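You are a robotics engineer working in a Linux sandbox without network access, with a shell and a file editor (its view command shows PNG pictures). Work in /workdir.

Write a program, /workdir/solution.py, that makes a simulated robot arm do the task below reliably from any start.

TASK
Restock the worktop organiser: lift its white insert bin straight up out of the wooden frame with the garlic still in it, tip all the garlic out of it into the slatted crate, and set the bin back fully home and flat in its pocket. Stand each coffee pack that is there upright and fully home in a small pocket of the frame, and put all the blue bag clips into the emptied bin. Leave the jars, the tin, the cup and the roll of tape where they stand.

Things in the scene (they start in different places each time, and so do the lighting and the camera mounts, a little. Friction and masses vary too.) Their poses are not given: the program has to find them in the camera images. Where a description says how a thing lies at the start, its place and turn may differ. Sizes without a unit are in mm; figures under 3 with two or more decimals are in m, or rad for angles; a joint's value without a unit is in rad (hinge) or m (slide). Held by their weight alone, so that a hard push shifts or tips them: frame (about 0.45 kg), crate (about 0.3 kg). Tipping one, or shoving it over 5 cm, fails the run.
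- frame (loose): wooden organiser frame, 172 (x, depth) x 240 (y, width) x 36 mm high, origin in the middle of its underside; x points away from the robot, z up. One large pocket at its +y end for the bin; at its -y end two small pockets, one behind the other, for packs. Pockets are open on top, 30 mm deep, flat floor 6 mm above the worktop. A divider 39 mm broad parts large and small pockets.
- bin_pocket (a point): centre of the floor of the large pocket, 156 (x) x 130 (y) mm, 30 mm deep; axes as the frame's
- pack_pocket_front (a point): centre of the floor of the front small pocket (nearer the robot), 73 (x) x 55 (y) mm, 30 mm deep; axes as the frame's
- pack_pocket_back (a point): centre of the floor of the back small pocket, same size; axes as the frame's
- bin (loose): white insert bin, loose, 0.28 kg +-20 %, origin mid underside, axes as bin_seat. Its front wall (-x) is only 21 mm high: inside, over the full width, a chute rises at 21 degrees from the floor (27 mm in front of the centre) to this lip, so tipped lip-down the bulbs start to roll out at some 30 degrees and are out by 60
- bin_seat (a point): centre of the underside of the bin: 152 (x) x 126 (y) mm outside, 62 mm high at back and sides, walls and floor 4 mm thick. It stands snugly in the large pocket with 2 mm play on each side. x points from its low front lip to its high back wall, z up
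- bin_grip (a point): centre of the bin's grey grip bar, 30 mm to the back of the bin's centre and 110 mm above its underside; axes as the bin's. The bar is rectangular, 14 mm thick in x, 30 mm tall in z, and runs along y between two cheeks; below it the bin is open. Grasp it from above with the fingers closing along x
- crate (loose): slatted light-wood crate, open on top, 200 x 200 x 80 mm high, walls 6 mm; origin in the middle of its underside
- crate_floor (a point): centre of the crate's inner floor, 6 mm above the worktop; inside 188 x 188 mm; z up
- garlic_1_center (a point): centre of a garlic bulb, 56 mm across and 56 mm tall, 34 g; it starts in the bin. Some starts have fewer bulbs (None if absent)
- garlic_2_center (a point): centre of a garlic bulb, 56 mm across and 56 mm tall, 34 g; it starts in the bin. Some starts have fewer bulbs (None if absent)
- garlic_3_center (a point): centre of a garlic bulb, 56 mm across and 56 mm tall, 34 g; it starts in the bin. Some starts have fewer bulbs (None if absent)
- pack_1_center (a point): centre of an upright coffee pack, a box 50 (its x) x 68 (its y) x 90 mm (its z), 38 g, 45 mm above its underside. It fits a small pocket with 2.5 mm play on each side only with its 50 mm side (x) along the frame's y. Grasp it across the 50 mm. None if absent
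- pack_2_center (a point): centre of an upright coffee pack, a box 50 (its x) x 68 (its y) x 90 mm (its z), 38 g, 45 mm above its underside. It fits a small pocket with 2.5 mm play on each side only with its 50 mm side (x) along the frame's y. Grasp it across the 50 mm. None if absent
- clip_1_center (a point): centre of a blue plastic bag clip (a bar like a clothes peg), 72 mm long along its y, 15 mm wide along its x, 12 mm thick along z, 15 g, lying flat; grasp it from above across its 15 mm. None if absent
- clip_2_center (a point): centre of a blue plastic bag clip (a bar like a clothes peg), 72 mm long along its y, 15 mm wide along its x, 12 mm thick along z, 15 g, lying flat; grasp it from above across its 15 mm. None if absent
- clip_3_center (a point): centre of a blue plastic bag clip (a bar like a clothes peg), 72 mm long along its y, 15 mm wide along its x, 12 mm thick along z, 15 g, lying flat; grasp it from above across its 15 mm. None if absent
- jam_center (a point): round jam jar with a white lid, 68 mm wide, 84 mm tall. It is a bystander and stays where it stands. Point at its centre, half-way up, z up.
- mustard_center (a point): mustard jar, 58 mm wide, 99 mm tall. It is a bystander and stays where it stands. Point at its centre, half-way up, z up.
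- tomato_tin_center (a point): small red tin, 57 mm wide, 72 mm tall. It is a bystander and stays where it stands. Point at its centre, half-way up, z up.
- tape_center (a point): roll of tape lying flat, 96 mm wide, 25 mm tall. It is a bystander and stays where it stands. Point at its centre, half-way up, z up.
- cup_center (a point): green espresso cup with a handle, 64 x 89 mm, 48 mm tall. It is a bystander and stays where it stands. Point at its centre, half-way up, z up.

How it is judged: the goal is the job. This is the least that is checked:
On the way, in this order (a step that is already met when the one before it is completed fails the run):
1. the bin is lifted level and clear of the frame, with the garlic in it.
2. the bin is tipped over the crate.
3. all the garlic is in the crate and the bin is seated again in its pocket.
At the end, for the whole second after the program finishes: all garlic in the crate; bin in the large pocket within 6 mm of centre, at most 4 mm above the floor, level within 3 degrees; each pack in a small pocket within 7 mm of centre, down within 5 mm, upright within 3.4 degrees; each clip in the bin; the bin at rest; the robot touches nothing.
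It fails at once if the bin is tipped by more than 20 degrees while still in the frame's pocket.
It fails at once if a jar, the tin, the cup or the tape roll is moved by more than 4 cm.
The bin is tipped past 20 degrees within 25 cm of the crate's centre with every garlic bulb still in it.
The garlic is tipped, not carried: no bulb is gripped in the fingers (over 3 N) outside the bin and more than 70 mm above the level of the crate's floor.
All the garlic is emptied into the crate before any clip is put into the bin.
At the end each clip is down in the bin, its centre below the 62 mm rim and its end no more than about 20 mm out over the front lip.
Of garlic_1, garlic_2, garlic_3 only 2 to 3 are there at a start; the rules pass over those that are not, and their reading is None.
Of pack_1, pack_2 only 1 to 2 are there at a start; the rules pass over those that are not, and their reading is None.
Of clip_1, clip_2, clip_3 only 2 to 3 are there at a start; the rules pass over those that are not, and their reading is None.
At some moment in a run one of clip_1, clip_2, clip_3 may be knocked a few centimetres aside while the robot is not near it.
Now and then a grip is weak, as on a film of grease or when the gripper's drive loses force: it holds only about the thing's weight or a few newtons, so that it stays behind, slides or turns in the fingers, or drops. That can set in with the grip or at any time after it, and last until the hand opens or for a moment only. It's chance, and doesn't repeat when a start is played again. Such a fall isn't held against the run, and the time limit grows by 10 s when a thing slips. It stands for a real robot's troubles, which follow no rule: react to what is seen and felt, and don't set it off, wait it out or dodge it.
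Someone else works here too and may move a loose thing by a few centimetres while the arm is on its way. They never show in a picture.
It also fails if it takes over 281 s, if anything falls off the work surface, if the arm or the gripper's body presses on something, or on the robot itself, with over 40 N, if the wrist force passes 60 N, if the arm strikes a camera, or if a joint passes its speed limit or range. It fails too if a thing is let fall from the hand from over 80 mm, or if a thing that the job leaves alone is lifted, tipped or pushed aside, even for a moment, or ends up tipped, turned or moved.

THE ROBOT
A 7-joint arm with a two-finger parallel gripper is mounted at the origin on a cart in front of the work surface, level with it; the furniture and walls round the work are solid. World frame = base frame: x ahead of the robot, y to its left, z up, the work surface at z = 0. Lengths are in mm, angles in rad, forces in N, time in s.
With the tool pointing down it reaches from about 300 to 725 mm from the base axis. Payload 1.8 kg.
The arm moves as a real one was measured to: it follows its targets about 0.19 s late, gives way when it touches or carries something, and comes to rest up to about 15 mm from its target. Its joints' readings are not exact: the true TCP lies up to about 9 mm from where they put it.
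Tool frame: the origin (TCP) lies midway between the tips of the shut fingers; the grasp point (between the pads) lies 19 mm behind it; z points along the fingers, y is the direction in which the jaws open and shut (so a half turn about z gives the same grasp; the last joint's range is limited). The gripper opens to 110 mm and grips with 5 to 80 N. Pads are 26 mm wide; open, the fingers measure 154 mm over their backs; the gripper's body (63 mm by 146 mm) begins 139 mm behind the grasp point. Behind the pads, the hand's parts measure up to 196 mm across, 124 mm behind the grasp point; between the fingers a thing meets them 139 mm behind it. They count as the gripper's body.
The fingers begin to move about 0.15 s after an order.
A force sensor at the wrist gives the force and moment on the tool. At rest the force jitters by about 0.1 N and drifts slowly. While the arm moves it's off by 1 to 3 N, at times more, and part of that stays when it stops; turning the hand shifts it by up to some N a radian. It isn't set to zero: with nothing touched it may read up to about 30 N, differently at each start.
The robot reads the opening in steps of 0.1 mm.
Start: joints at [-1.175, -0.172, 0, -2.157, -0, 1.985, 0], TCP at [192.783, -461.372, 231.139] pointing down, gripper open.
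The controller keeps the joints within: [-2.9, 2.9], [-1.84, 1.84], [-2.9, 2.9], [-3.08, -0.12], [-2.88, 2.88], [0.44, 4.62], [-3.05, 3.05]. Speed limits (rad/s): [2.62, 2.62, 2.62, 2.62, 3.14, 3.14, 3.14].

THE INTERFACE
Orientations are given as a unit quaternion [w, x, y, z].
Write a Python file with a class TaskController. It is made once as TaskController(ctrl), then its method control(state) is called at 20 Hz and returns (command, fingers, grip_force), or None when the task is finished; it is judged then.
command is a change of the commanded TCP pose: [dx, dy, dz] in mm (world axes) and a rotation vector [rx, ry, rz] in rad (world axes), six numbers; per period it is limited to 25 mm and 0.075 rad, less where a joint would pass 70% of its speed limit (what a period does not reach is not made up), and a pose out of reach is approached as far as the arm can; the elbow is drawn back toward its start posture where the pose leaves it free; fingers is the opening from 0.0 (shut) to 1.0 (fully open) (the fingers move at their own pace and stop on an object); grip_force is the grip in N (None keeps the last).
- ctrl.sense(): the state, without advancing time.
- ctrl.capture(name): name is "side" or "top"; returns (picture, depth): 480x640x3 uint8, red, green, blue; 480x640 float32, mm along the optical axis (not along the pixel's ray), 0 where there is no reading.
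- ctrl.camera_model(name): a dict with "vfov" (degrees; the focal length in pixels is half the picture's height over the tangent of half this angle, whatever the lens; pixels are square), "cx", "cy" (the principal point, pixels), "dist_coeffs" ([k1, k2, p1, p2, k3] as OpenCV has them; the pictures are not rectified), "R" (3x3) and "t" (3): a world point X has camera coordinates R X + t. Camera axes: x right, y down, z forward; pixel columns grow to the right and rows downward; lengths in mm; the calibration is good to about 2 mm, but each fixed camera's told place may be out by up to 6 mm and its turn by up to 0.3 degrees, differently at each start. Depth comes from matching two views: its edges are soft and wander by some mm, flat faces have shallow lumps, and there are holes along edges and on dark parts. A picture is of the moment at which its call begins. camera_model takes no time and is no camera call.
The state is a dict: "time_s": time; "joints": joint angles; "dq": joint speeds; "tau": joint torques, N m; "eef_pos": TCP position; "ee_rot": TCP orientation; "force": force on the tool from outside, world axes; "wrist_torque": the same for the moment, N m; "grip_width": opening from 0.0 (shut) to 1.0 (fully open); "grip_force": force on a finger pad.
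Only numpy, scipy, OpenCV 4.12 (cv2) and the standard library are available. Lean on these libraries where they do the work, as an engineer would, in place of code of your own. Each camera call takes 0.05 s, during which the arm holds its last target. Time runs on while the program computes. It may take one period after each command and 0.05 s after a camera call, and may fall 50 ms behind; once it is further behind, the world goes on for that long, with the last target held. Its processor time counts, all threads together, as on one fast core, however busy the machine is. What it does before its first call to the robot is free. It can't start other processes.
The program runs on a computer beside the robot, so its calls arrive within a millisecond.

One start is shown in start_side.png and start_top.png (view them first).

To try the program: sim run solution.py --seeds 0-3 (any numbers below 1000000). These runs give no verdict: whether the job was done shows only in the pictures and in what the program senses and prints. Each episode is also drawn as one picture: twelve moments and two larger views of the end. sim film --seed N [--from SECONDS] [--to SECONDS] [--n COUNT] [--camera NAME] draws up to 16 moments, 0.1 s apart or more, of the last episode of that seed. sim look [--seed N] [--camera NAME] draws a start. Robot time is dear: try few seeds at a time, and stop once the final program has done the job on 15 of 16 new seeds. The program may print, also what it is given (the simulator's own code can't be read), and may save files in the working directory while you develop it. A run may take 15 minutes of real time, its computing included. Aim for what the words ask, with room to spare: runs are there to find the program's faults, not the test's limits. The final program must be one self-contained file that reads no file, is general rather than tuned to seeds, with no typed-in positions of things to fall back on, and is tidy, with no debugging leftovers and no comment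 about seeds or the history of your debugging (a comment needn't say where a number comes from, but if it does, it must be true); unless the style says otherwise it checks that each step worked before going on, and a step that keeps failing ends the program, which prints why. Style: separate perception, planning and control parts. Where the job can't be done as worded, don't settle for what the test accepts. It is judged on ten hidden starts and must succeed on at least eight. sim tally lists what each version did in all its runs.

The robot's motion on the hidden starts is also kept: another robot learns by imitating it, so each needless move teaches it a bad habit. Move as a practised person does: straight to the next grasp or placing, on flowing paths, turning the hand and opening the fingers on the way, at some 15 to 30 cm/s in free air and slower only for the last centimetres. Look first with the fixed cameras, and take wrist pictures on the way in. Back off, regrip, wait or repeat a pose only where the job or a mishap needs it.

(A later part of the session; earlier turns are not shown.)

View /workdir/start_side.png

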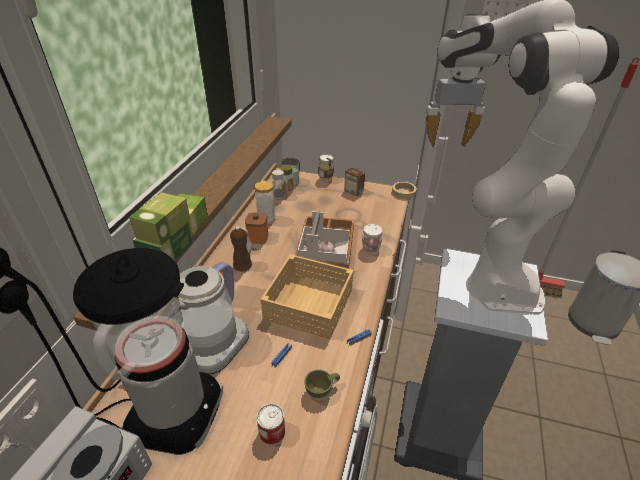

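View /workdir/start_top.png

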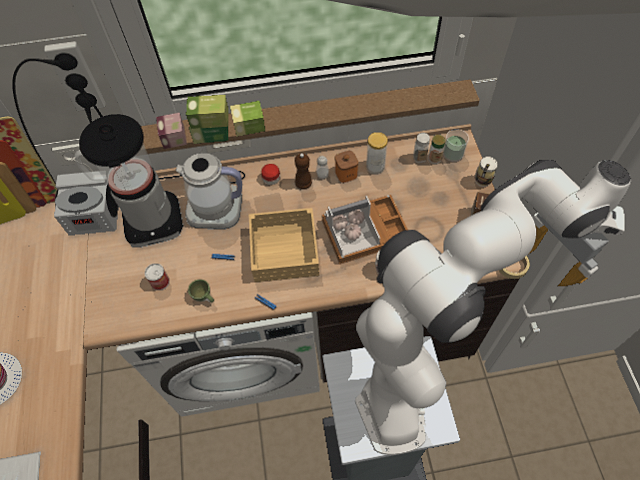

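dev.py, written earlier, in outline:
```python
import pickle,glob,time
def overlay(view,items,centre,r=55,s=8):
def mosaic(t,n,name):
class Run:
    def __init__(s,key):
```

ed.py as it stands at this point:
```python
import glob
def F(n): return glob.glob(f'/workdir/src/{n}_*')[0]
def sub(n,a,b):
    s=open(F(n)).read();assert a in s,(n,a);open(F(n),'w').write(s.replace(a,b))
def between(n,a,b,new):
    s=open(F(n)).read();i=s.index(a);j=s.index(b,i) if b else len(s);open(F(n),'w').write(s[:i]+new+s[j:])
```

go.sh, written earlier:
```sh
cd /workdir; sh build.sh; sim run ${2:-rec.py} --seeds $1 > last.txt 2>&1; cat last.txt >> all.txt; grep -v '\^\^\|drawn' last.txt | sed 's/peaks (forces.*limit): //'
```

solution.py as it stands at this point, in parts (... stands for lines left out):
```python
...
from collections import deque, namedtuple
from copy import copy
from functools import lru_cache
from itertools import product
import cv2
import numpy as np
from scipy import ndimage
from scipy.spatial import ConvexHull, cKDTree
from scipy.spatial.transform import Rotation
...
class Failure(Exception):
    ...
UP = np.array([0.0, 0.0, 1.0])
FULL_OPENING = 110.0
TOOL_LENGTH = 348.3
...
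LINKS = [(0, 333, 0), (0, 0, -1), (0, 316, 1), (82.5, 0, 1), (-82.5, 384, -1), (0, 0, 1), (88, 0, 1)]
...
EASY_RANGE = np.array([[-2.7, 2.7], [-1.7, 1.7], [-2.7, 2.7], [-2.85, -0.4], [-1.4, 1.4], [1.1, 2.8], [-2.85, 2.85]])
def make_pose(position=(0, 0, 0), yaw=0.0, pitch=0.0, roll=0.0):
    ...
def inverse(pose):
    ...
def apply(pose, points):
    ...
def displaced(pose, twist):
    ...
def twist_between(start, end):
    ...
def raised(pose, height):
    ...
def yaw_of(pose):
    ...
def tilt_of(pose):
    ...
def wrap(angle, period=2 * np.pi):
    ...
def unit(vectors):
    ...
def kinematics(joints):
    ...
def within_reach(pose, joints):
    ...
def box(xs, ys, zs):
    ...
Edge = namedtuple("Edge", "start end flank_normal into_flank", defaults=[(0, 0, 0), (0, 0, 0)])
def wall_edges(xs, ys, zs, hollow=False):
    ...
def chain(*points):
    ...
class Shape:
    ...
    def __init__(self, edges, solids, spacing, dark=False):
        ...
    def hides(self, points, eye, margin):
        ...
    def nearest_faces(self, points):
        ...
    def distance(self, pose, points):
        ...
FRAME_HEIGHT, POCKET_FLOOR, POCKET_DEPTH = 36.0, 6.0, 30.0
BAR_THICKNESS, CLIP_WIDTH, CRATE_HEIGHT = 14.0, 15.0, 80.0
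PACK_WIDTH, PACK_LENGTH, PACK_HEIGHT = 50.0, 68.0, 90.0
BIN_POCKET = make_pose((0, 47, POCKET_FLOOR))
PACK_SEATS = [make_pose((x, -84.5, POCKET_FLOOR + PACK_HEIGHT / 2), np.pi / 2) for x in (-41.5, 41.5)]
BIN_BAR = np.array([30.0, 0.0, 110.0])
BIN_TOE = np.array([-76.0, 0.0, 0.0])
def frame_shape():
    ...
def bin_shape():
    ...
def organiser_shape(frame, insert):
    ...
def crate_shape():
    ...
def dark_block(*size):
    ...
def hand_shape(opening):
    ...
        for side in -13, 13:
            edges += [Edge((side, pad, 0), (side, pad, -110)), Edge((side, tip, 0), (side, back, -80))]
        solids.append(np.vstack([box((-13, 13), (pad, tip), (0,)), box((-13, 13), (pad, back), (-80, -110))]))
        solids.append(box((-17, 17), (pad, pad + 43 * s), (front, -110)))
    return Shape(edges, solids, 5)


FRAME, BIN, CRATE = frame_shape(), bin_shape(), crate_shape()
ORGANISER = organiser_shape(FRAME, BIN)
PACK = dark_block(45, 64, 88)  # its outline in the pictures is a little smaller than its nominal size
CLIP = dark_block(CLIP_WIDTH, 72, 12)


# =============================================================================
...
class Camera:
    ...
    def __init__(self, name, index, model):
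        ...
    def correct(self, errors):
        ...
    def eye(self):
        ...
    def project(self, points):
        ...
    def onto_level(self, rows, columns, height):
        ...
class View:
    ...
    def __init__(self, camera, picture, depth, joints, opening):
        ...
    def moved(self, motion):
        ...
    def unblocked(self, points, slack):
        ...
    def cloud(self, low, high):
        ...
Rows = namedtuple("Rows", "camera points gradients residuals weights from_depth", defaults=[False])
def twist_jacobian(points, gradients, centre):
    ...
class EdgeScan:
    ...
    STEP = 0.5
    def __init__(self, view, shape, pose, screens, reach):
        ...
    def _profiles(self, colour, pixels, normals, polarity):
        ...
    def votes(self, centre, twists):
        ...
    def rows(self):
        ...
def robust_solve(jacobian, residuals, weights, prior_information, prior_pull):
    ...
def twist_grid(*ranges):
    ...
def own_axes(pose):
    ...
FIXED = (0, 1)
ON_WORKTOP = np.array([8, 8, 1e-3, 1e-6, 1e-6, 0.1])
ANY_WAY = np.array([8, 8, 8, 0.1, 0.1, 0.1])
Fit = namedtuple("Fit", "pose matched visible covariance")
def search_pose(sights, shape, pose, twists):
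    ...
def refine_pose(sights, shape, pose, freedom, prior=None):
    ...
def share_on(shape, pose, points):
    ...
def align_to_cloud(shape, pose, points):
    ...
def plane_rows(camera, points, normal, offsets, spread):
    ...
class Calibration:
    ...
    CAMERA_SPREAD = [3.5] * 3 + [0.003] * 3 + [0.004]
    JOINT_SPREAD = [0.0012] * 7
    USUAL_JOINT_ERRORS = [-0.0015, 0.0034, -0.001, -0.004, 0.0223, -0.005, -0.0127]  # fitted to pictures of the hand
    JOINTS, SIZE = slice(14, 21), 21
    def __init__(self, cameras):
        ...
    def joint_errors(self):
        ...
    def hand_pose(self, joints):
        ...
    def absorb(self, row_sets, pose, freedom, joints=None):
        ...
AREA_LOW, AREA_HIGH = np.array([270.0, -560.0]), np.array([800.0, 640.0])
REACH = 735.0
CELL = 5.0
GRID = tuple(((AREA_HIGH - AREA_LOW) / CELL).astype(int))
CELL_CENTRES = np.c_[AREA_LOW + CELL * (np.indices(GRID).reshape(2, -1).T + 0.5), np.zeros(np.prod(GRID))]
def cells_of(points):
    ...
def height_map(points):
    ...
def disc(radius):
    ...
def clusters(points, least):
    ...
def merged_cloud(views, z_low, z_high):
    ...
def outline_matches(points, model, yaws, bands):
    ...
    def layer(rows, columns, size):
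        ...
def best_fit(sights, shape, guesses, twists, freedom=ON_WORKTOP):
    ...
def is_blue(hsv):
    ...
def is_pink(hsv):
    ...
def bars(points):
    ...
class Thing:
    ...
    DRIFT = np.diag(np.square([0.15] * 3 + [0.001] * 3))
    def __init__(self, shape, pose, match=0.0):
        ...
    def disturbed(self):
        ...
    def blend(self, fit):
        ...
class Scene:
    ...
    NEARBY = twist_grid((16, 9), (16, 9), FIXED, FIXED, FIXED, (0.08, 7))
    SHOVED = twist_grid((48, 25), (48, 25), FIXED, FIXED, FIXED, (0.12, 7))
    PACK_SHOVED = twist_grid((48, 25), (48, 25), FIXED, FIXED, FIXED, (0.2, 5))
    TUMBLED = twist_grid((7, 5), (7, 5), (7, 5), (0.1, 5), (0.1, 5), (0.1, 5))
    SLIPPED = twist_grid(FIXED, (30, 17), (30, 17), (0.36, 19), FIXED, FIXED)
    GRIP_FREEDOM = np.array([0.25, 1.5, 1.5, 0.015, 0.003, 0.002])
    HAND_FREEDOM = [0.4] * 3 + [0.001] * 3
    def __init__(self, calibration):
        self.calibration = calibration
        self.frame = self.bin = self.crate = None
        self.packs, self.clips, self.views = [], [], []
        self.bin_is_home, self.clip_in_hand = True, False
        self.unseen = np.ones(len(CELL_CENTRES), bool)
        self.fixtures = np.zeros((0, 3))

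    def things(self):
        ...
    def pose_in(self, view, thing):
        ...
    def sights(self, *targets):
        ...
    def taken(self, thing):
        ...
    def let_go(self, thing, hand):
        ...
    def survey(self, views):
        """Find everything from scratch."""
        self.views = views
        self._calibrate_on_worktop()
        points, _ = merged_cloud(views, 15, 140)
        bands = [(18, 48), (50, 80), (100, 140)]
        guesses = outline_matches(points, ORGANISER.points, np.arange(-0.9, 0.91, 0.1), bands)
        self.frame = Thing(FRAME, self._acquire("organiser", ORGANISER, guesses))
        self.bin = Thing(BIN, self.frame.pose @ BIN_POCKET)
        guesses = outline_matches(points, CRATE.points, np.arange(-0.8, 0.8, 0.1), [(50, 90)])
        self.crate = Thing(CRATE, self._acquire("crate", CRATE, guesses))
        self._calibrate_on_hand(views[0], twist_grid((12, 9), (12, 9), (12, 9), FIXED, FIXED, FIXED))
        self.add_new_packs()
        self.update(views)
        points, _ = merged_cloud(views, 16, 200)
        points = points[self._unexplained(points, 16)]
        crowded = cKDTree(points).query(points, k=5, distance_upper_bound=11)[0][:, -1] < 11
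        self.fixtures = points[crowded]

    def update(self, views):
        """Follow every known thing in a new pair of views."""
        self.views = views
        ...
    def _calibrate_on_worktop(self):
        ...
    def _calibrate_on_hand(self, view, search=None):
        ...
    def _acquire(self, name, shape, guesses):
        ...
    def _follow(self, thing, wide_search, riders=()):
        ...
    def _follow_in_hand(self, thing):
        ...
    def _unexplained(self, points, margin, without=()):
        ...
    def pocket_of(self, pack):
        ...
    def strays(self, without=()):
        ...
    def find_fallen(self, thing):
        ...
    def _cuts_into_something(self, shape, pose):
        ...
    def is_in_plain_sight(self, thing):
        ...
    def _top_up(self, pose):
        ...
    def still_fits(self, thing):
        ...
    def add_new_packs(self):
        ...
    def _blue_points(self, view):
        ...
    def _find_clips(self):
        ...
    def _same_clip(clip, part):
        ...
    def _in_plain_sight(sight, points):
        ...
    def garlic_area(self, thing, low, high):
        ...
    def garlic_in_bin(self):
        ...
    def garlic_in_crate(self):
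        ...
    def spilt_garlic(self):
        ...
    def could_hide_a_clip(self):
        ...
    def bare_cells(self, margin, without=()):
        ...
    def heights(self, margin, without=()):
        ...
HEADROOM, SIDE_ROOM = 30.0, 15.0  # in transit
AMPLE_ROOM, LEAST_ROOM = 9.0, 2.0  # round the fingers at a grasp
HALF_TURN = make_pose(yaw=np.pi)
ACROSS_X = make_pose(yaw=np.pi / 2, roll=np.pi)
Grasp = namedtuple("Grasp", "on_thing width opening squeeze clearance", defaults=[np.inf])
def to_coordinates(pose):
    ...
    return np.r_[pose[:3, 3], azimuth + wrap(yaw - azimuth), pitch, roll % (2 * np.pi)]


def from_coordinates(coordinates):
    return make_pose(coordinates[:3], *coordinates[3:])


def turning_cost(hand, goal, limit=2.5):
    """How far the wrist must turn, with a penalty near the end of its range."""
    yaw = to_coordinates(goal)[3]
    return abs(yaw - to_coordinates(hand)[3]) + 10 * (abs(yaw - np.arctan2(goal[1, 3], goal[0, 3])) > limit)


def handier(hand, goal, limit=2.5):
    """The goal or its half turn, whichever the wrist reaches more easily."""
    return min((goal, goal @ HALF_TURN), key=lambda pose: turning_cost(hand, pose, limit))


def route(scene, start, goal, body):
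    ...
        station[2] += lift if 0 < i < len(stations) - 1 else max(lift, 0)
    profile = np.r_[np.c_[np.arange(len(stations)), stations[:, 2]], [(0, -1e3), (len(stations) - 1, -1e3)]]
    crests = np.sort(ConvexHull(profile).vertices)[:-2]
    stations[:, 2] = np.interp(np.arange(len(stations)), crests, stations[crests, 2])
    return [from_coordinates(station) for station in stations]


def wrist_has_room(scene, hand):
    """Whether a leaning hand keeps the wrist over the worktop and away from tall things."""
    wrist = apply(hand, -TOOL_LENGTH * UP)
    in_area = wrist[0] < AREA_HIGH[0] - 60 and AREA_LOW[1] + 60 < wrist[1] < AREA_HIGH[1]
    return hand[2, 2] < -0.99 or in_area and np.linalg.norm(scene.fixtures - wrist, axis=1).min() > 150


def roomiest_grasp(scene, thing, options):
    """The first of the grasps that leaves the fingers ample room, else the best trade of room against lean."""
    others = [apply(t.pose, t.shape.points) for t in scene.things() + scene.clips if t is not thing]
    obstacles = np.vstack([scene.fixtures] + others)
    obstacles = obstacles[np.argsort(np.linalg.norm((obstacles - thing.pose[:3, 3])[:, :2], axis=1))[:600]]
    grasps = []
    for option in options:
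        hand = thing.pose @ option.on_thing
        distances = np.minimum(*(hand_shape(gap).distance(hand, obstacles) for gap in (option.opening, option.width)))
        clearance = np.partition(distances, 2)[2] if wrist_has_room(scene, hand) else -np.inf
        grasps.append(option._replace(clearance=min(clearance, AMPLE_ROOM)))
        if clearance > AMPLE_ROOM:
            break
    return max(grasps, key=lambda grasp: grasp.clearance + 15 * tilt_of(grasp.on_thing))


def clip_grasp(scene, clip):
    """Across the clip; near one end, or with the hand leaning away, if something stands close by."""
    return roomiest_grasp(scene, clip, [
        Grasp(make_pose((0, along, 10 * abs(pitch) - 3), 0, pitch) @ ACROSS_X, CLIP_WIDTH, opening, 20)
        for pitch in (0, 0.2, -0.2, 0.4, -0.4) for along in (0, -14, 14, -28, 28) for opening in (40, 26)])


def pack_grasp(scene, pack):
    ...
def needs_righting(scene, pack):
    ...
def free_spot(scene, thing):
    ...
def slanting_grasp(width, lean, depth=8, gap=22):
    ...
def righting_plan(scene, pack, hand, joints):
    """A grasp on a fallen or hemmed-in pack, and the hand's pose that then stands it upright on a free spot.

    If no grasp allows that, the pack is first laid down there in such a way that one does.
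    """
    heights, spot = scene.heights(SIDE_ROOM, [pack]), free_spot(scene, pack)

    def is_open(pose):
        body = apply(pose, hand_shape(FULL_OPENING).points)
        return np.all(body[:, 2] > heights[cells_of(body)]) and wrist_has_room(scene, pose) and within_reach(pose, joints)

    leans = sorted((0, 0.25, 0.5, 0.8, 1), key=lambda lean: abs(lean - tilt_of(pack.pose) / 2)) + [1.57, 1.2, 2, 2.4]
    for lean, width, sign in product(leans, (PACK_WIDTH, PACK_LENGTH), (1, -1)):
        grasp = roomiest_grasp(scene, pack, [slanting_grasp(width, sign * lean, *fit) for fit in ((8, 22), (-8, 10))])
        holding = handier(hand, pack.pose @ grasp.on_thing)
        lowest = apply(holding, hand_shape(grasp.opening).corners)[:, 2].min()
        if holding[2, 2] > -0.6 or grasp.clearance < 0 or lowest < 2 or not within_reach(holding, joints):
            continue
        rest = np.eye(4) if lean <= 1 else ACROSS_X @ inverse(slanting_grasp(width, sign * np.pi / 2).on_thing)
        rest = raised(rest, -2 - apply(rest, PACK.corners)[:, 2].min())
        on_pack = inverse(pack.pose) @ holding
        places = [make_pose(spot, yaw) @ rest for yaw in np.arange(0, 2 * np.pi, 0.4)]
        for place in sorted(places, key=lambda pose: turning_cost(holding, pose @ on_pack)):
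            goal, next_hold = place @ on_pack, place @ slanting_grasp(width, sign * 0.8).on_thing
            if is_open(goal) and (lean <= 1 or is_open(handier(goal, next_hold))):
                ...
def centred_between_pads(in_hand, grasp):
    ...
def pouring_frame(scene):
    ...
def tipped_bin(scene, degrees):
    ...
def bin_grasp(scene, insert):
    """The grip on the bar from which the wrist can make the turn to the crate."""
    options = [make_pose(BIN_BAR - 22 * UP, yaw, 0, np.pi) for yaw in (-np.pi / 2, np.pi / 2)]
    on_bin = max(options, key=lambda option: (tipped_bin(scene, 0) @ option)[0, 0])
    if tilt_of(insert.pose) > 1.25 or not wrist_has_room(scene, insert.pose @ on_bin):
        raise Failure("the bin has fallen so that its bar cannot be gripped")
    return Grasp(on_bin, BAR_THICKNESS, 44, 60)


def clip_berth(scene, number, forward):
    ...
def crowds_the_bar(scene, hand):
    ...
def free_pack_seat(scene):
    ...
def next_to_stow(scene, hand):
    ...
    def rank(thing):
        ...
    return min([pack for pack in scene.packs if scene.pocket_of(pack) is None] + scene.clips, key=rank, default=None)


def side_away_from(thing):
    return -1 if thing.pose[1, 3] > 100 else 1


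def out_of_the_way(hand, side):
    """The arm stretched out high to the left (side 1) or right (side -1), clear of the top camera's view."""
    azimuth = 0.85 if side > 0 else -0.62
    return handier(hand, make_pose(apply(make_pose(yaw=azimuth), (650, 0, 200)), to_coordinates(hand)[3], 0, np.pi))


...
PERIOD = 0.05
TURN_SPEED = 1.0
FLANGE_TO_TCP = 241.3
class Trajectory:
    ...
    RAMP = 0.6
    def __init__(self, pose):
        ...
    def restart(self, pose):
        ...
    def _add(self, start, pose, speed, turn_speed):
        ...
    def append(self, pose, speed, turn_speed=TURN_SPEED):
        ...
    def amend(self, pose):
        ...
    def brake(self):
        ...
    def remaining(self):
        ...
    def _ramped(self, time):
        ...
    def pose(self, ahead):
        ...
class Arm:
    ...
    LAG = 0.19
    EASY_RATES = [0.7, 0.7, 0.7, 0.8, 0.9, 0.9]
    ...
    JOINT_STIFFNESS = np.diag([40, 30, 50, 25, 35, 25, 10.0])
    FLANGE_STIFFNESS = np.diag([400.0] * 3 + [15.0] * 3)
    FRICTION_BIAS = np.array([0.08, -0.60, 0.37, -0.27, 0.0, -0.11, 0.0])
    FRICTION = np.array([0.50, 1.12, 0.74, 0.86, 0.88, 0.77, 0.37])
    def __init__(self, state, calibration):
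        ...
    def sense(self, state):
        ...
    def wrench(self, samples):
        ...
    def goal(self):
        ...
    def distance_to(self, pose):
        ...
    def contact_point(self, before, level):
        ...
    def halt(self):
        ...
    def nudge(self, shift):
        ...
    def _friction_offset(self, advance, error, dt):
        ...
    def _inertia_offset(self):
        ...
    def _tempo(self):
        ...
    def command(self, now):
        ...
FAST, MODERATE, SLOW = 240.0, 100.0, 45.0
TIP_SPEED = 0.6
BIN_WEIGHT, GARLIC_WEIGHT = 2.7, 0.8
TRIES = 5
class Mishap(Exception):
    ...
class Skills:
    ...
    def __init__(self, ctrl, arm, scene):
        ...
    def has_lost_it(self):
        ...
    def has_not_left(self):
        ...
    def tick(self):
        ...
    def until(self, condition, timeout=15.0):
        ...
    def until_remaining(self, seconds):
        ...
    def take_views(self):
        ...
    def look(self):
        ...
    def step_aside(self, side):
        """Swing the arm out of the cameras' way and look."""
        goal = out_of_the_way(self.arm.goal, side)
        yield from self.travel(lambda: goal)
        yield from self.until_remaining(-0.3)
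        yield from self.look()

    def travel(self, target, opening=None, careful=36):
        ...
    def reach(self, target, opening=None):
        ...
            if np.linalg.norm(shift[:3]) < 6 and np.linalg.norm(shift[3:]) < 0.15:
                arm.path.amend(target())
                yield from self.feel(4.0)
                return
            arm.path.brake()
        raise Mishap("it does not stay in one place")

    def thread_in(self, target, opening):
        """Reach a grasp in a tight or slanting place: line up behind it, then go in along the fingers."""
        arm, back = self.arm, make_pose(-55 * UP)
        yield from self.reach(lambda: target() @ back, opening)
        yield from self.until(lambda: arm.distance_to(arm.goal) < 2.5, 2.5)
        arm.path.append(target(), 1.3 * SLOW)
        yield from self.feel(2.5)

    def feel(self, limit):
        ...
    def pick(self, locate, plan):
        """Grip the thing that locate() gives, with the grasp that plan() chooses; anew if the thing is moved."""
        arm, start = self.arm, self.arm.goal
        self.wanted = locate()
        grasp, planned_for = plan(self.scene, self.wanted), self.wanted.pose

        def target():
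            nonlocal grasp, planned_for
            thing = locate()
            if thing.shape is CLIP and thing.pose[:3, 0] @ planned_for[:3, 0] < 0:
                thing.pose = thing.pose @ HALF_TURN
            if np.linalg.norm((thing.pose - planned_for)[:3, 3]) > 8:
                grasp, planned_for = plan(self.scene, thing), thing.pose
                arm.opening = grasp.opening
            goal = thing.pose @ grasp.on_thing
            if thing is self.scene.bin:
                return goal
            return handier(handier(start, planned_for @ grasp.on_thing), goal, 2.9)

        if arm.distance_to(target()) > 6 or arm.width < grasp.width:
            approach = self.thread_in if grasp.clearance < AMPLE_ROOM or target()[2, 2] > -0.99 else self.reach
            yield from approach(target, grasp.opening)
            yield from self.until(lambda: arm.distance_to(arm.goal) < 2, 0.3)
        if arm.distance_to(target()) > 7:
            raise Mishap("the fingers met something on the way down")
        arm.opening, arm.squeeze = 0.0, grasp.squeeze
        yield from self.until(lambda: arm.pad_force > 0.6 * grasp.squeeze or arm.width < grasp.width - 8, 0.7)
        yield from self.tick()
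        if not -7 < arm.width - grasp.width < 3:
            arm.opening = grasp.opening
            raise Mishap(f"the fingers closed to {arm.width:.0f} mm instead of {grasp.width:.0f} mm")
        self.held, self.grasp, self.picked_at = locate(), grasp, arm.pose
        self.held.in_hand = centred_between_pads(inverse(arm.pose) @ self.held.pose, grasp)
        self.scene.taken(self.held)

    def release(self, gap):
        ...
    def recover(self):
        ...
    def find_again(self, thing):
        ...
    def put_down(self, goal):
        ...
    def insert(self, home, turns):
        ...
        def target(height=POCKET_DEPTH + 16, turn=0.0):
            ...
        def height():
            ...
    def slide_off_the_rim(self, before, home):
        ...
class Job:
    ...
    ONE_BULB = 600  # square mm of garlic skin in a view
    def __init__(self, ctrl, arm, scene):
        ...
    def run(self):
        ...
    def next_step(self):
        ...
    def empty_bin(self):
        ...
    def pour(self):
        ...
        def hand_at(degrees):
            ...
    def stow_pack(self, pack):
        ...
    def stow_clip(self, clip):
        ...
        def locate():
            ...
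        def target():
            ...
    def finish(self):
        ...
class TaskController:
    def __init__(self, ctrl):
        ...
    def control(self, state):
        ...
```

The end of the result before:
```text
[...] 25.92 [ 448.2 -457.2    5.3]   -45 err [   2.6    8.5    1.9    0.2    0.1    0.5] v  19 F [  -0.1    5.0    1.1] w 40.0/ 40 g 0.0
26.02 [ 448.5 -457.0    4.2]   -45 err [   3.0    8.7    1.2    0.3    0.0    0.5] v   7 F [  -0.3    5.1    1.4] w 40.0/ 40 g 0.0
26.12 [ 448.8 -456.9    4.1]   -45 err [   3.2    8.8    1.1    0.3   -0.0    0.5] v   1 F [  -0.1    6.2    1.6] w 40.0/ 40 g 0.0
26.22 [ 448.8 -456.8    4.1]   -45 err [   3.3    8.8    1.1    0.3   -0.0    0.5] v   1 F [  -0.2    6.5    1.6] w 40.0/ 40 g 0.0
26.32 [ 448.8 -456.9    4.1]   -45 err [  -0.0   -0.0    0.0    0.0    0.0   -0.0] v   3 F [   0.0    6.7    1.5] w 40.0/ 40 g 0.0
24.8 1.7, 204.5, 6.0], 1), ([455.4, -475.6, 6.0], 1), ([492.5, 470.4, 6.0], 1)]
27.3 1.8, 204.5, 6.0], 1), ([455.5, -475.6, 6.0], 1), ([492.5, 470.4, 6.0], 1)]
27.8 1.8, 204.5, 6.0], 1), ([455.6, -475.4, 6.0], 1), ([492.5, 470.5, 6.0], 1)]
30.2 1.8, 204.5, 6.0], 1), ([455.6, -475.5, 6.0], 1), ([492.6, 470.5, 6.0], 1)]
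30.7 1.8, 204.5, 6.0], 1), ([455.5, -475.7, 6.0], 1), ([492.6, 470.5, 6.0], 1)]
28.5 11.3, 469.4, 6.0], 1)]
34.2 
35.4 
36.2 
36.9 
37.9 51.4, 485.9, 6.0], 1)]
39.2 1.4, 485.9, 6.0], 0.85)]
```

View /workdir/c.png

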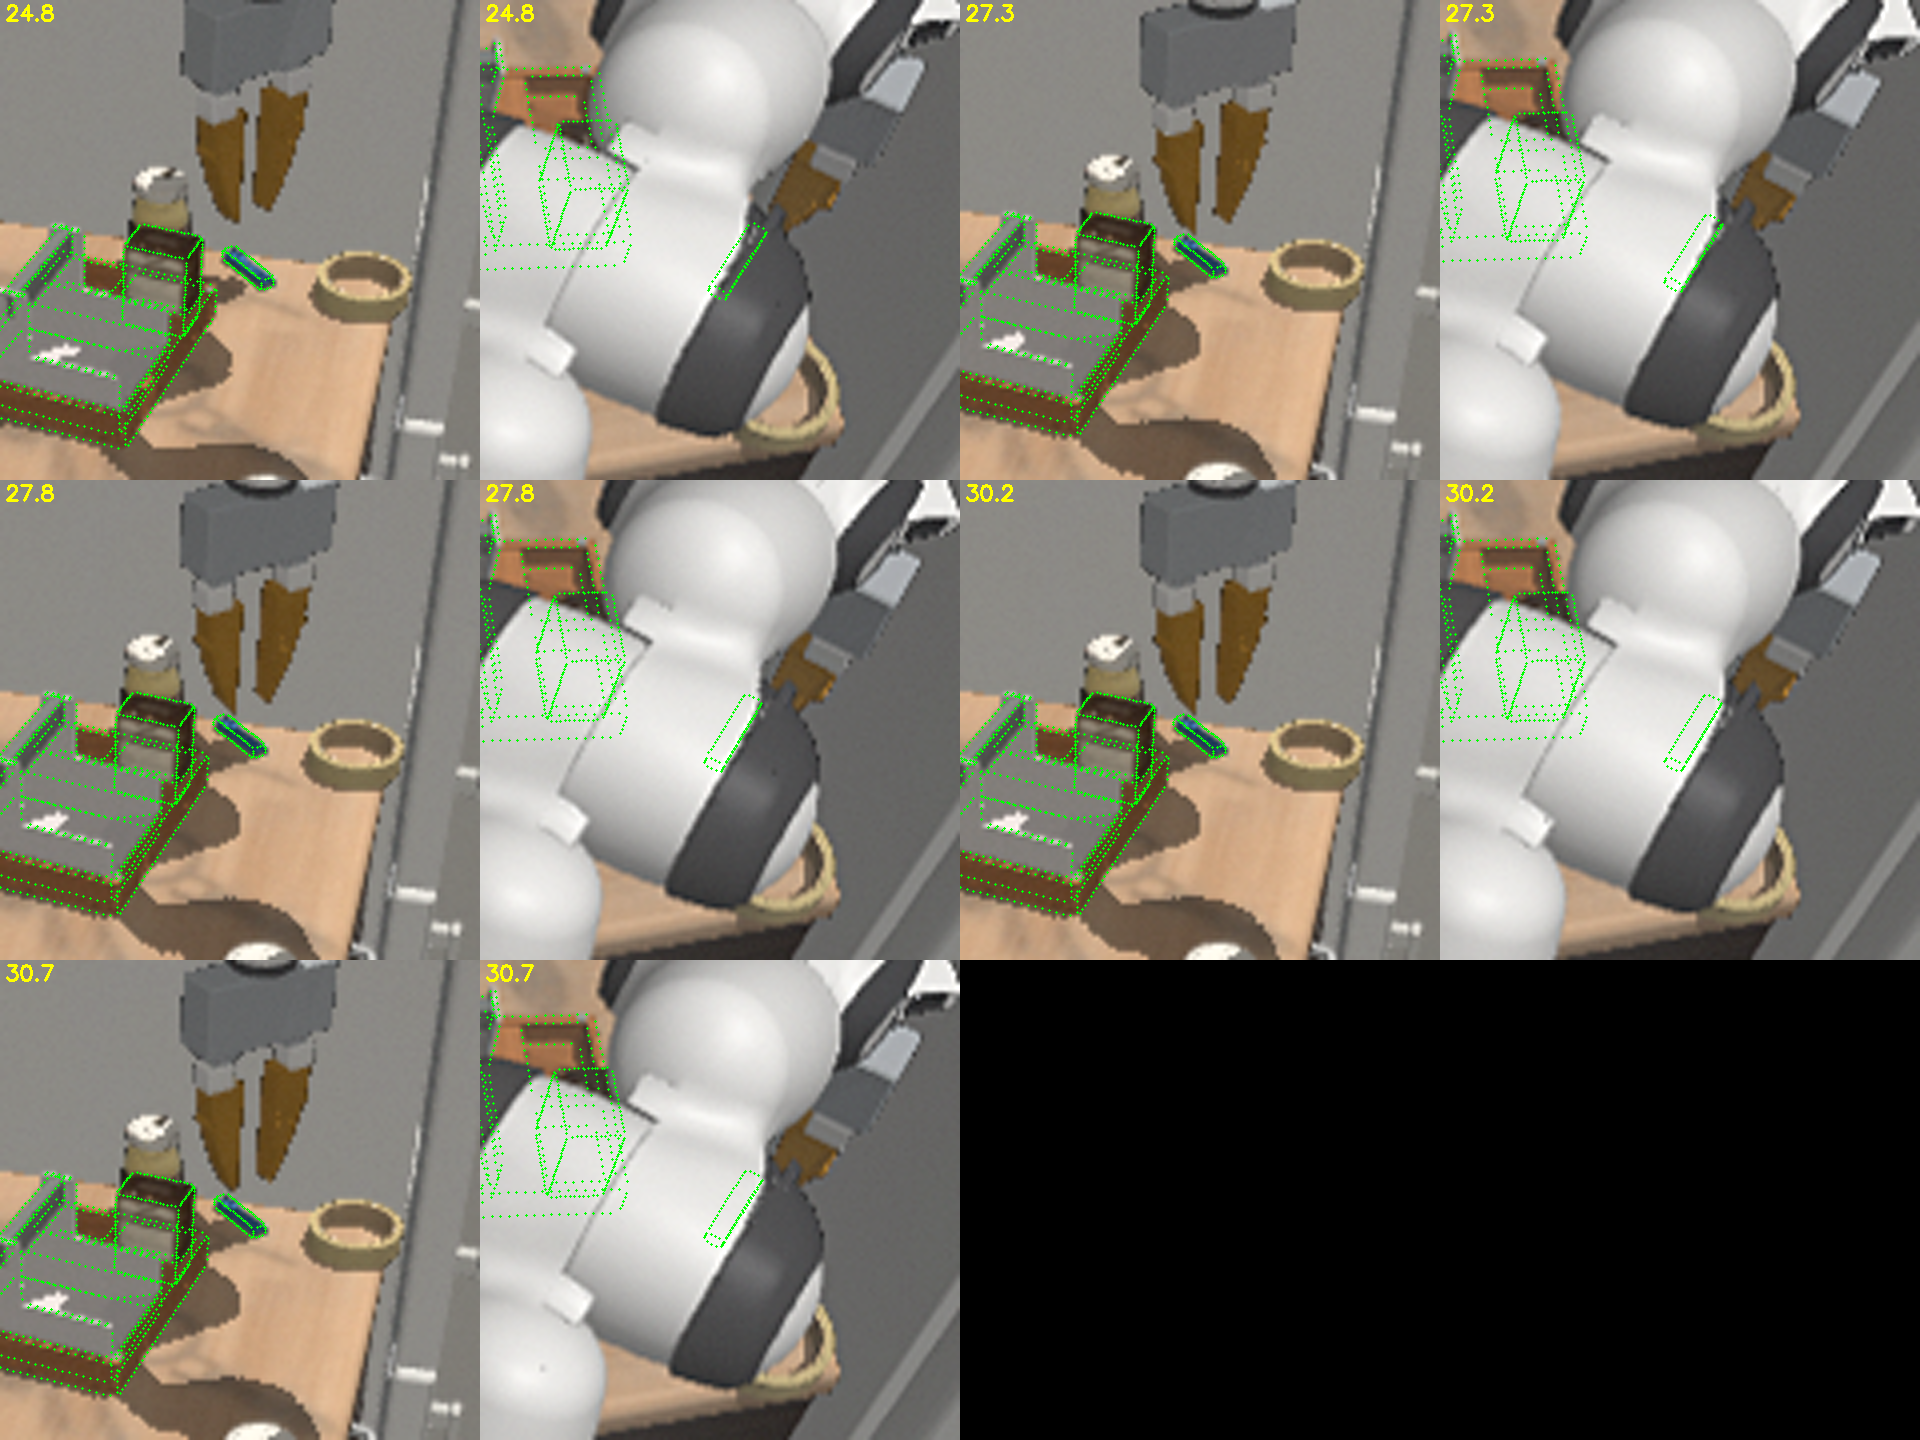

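```bash
cd /workdir && python - <<'E'
from dev import *
import re
Ls=[];W=[]
for key in re.findall(r'key (\d+)',open('last.txt').read())[:10]:
    r=Run(key);sc=r.scene(0)
    P=np.vstack([v.cloud((250,-750,150),(1000,800,700))[0] for v in sc.views]);k=(P[:,0]>400)&(P[:,0]<750)&(P[:,1]<-500);print(key,np.percentile(P[k,1],[5,50,95]),k.sum())
    if not W: W=[P]
    for k in range(0,len(r.times),2):
        for v in r.scene(k).views:
            H=r.cal.hand_pose(v.joints);c=apply(H,(0,0,-230));Ls.append(apply(inverse(H),v.cloud(c-170,c+170)[0]))
L=np.vstack(Ls);L=L[(L[:,2]<-100)]
def im(a,b,ra,rb,n=200): h=np.histogram2d(b,a,n,[rb,ra])[0];return cv2.resize(np.uint8(np.log1p(h)/np.log1p(h.max())*255),(600,600),interpolation=0)
P=W[0]
cv2.imwrite('a.png',np.vstack([np.hstack([im(L[:,0],L[:,2],(-200,200),(-450,-50)),im(L[:,1],L[:,2],(-200,200),(-450,-50)),im(L[L[:,2]>-260,0],L[L[:,2]>-260,1],(-200,200),(-200,200))]),np.hstack([im(P[:,0],P[:,1],(200,1000),(-750,800)),im(P[:,0],-P[:,2],(200,1000),(-800,0)),im(P[:,1],-P[:,2],(-750,800),(-800,0))])]))
print(Run('16048').log[500][3])
E
```

View /workdir/a.png

```text
17009 [-549.75 -545.32 -540.8 ] 23460
17255 [-552.3  -547.63 -543.42] 22332
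16802 [-551.11 -546.39 -540.36] 23735
16264 [-550.31 -546.09 -541.36] 16715
15910 [-551.03 -546.29 -541.01] 14694
15078 [-550.81 -546.5  -541.81] 18828
15003 [-550.32 -546.28 -541.86] 16251
15559 [-550.88 -546.47 -541.87] 24087
14752 [-550.41 -545.91 -541.93] 24406
16048 [-552.01 -547.55 -543.67] 22856
[[   0.71   -0.71   -0.    449.41]
 [  -0.71   -0.71    0.01 -455.89]
 [  -0.01   -0.01   -1.      7.75]
 [   0.      0.      0.      1.  ]]
```

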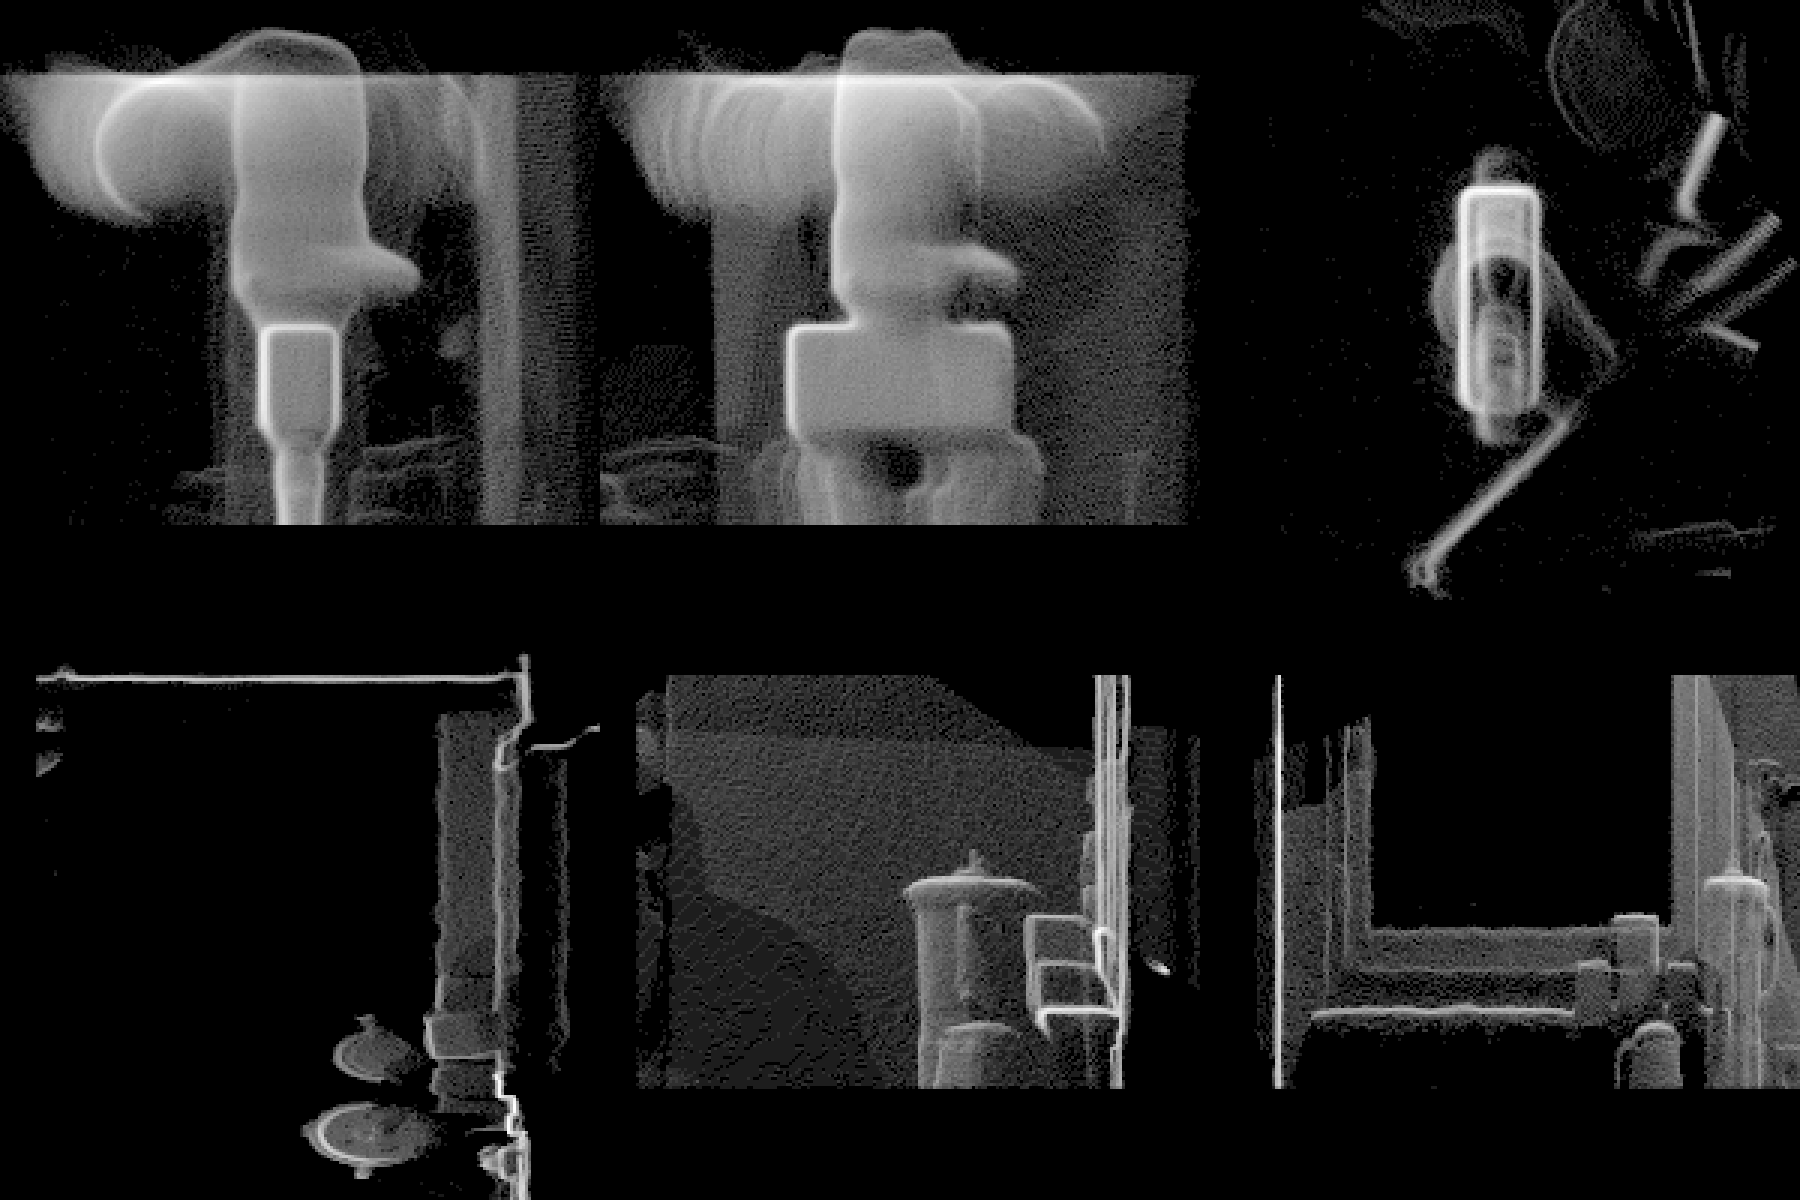

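```bash
cd /workdir && python - <<'E'
from ed import *
sub(1,"FRAME, BIN, CRATE = frame",'''def wrist_shape():
    """The gripper's body, the last link, and the handle that sticks out of it on one side."""
    body = (-32, 32), (-76, 76), (-230, -158)
    link = np.vstack([apply(make_pose(yaw=yaw), box((-55, 55), (0,), (-430, -230))) for yaw in np.arange(4) * np.pi / 4])
    handle = apply(make_pose(yaw=np.pi / 4), box((0, 90), (-25, 25), (-288, -252)))
    return Shape(wall_edges(*body), [box(*body), link, handle], 20)


FRAME, BIN, CRATE = frame''')
sub(1,"FRAME, BIN, CRATE = frame_shape(), bin_shape(), crate_shape()","FRAME, BIN, CRATE, WRIST = frame_shape(), bin_shape(), crate_shape(), wrist_shape()")
sub(3,"        self.fixtures = np.zeros((0, 3))\n","        self.fixtures = self.tall_fixtures = np.zeros((0, 3))\n")
sub(3,"""        self.fixtures = points[crowded]
""","""        self.fixtures = points[crowded]
        tall = np.r_[AREA_LOW + (40, -40), 120], np.r_[AREA_HIGH + 100, 560]
        self.tall_fixtures = np.vstack([view.cloud(*tall)[0][::8] for view in views])
        self.tall_fixtures = self.tall_fixtures[self._unexplained(self.tall_fixtures, 25)]
""")
between(4,"def handier","def route",'''def room_round(shape, pose, points):
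    """How far the points stay from the shape, leaving out the nearest two as noise."""
    local = apply(inverse(pose), points)
    near = np.all((local > shape.corners.min(0) - 50) & (local < shape.corners.max(0) + 50), axis=1)
    return np.partition(np.r_[shape.nearest_faces(local[near])[0], 50, 50, 50], 2)[2]


def wrist_room(scene, hand):
    return room_round(WRIST, hand, scene.tall_fixtures)


def handier(scene, hand, goal):
    """The goal or its half turn, whichever the wrist reaches more easily and has room for."""
    return min((goal, goal @ HALF_TURN),
               key=lambda pose: turning_cost(hand, pose) + np.clip(AMPLE_ROOM - wrist_room(scene, pose), 0, 12) / 2)


''')
between(4,"def wrist_has_room","def clip_grasp",'''def roomiest_grasp(scene, thing, options):
    """The first of the grasps that leaves the hand ample room, else the best trade of room against lean."""
    others = [apply(t.pose, t.shape.points) for t in scene.things() + scene.clips if t is not thing]
    obstacles = np.vstack([scene.fixtures[::2]] + others)
    obstacles = obstacles[np.linalg.norm((obstacles - thing.pose[:3, 3]) * (1, 1, 0.5), axis=1) < 120]
    grasps = []
    for option in options:
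        hand = thing.pose @ option.on_thing
        fingers = [room_round(hand_shape(gap), hand, obstacles) for gap in (option.opening, option.width)]
        clearance = min(*fingers, wrist_room(scene, handier(scene, hand, hand)))
        grasps.append(option._replace(clearance=min(clearance, AMPLE_ROOM)))
        if clearance > AMPLE_ROOM:
            break
    return max(grasps, key=lambda grasp: grasp.clearance + 15 * tilt_of(grasp.on_thing))


''')
sub(4,"""        return np.all(body[:, 2] > heights[cells_of(body)]) and wrist_has_room(scene, pose) and within_reach(pose, joints)""","""        return np.all(body[:, 2] > heights[cells_of(body)]) and suits_the_arm(pose)""")
sub(4,"    def is_open(pose):","""    def suits_the_arm(pose):
        return wrist_room(scene, pose) > 40 and within_reach(pose, joints)

    def is_open(pose):""")
sub(4,"not within_reach(holding, joints)","not suits_the_arm(holding)")
sub(4,"handier(hand, pack.pose","handier(scene, hand, pack.pose")
sub(4,"handier(goal, next_hold)","handier(scene, goal, next_hold)")
sub(4,"not wrist_has_room(scene, insert.pose @ on_bin)","wrist_room(scene, insert.pose @ on_bin) < 0")
sub(4,"def out_of_the_way(hand, side):","def out_of_the_way(scene, hand, side):")
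sub(4,"""    azimuth = 0.85 if side > 0 else -0.62
    return handier(hand, make_pose(apply(make_pose(yaw=azimuth), (650, 0, 200)), to_coordinates(hand)[3], 0, np.pi))""","""    position = apply(make_pose(yaw=0.85 if side > 0 else -0.62), (650, 0, 200))
    return handier(scene, hand, make_pose(position, to_coordinates(hand)[3], 0, np.pi))""")
sub(6,"out_of_the_way(self.arm.goal, side)","out_of_the_way(self.scene, self.arm.goal, side)")
sub(4,"def turning_cost(hand, goal, limit=2.5):","def turning_cost(hand, goal):")
sub(4,"goal[0, 3])) > limit)","goal[0, 3])) > 2.5)")
between(6,"        self.wanted = locate()","        if arm.distance_to(target()) > 6",'''        self.wanted = locate()
        grasp = planned_for = on_thing = None

        def target():
            nonlocal grasp, planned_for, on_thing
            thing = locate()
            if grasp is None or np.linalg.norm((thing.pose - planned_for)[:3, 3]) > 8:
                grasp, planned_for = plan(scene, thing), thing.pose
                hand = thing.pose @ grasp.on_thing
                on_thing = inverse(thing.pose) @ (hand if thing is scene.bin else handier(scene, arm.goal, hand))
            elif thing.shape is CLIP and thing.pose[:3, 0] @ planned_for[:3, 0] < 0:
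                thing.pose = thing.pose @ HALF_TURN
            return thing.pose @ on_thing

''')
sub(6,"        arm, start = self.arm, self.arm.goal\n","        arm, scene = self.arm, self.scene\n")
between(6,"        if arm.distance_to(target()) > 6","            yield from self.until(lambda: arm.distance_to(arm.goal) < 2,",'''        def is_tricky():
            return grasp.clearance < AMPLE_ROOM or (planned_for @ on_thing)[2, 2] > -0.99

        if arm.distance_to(target()) > 6 or arm.width < grasp.width:
            yield from self.reach(lambda: target() @ make_pose(-55 * UP * is_tricky()), grasp.opening)
            if is_tricky():
                yield from self.thread_in(target(), grasp.opening)
''')
between(6,"    def thread_in","    def feel",'''    def thread_in(self, goal, opening):
        """In a tight or slanting place, let the hand come to rest behind the goal, then go in along the fingers."""
        arm = self.arm
        arm.opening = opening
        yield from self.until(lambda: arm.distance_to(arm.goal) < 2.5, 2.5)
        arm.path.append(goal, 1.3 * SLOW)
        yield from self.feel(2.5)

''')
E
cat > t7.py <<'E'
from dev import *
r=Run('16048');s0=r.scene(0);cal=Calibration(r.cams);[c.correct(np.zeros(7)) for c in r.cams];sv=Scene(cal);t=time.time();sv.survey(s0.views);print(time.time()-t,len(sv.tall_fixtures),len(sv.fixtures))
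for y in -400,-450,-475,-500,-515:
  for yaw in 0,.8,1.57,2.4:
    c=Thing(CLIP,make_pose((460,y,6),yaw));sv.clips=[c];t=time.time();g=clip_grasp(sv,c);H=c.pose@g.on_thing;print(y,yaw,'%.1f'%g.clearance,g.opening,H[:3,3],H[:3,2],'%.3f'%(time.time()-t))
E
python t7.py; sh go.sh 72,52,65 | grep -v ' w[0-9]'
```

```text
0.46832823753356934 12809 22257
-400 0 9.0 40 [ 460. -414.    3.] [ 0. -0. -1.] 0.011
-400 0.8 9.0 26 [ 439.91 -380.49    3.  ] [ 0.  0. -1.] 0.024
-400 1.57 9.0 40 [ 446.   -399.99    3.  ] [ 0.  0. -1.] 0.011
-400 2.4 9.0 40 [ 450.54 -410.32    3.  ] [-0.  0. -1.] 0.012
-450 0 9.0 26 [ 460. -450.    3.] [ 0. -0. -1.] 0.007
-450 0.8 9.0 40 [ 449.96 -440.25    3.  ] [ 0.  0. -1.] 0.014
-450 1.57 9.0 40 [ 460. -450.    3.] [ 0.  0. -1.] 0.004
-450 2.4 9.0 40 [ 460. -450.    3.] [-0.  0. -1.] 0.004
-475 0 9.0 26 [ 460. -475.    3.] [ 0. -0. -1.] 0.007
-475 0.8 9.0 40 [ 460. -475.    5.] [-0.14 -0.14 -0.98] 0.034
-475 1.57 9.0 40 [ 460. -475.    5.] [-0.   -0.2  -0.98] 0.034
-475 2.4 8.2 40 [ 478.91 -454.35    3.  ] [-0.  0. -1.] 0.030
-500 0 9.0 26 [ 460. -472.    3.] [ 0. -0. -1.] 0.035
-500 0.8 9.0 40 [ 439.91 -480.49    5.  ] [-0.14 -0.14 -0.98] 0.062
-500 1.57 9.0 40 [ 460. -500.    7.] [-0.   -0.39 -0.92] 0.112
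-500 2.4 9.0 40 [ 478.91 -479.35    5.  ] [ 0.15 -0.13 -0.98] 0.065
-515 0 1.5 40 [ 460. -487.    3.] [ 0. -0. -1.] 0.198
-515 0.8 9.0 40 [ 439.91 -495.49    7.  ] [-0.27 -0.28 -0.92] 0.143
-515 1.57 9.0 26 [ 460. -515.    7.] [-0.   -0.39 -0.92] 0.117
-515 2.4 9.0 40 [ 469.46 -504.68    7.  ] [ 0.29 -0.26 -0.92] 0.124
seed 72: ran (55.63 s, 0.58 s of it while the program computed)
  {'wrist_N': 6.38, 'joint_speed': 0.51}; upsets: ['crate was moved 23 mm at 6.5 s', 'clip_2 knocked at 33.3 s']
  printed:
    Done: 1 pack(s) and 3 clips put away
    key 16048
seed 52: ran (57.77 s, 0.87 s of it while the program computed)
  {'wrist_N': 8.24, 'joint_speed': 0.53}; upsets: ['clip_1 knocked at 20.8 s']
  printed:
    Mishap at 4.6 s: the grip gave way
    Done: 1 pack(s) and 3 clips put away
    key 16216
seed 65: ran (49.74 s, 0.79 s of it while the program computed)
  {'wrist_N': 6.81, 'joint_speed': 0.52}; upsets: ['clip_3 knocked at 30.8 s']
  printed:
    Mishap at 34.4 s: the clip is no longer there
    DBG look around True False
    Done: 1 pack(s) and 2 clips put away
    key 16802
3 run
```

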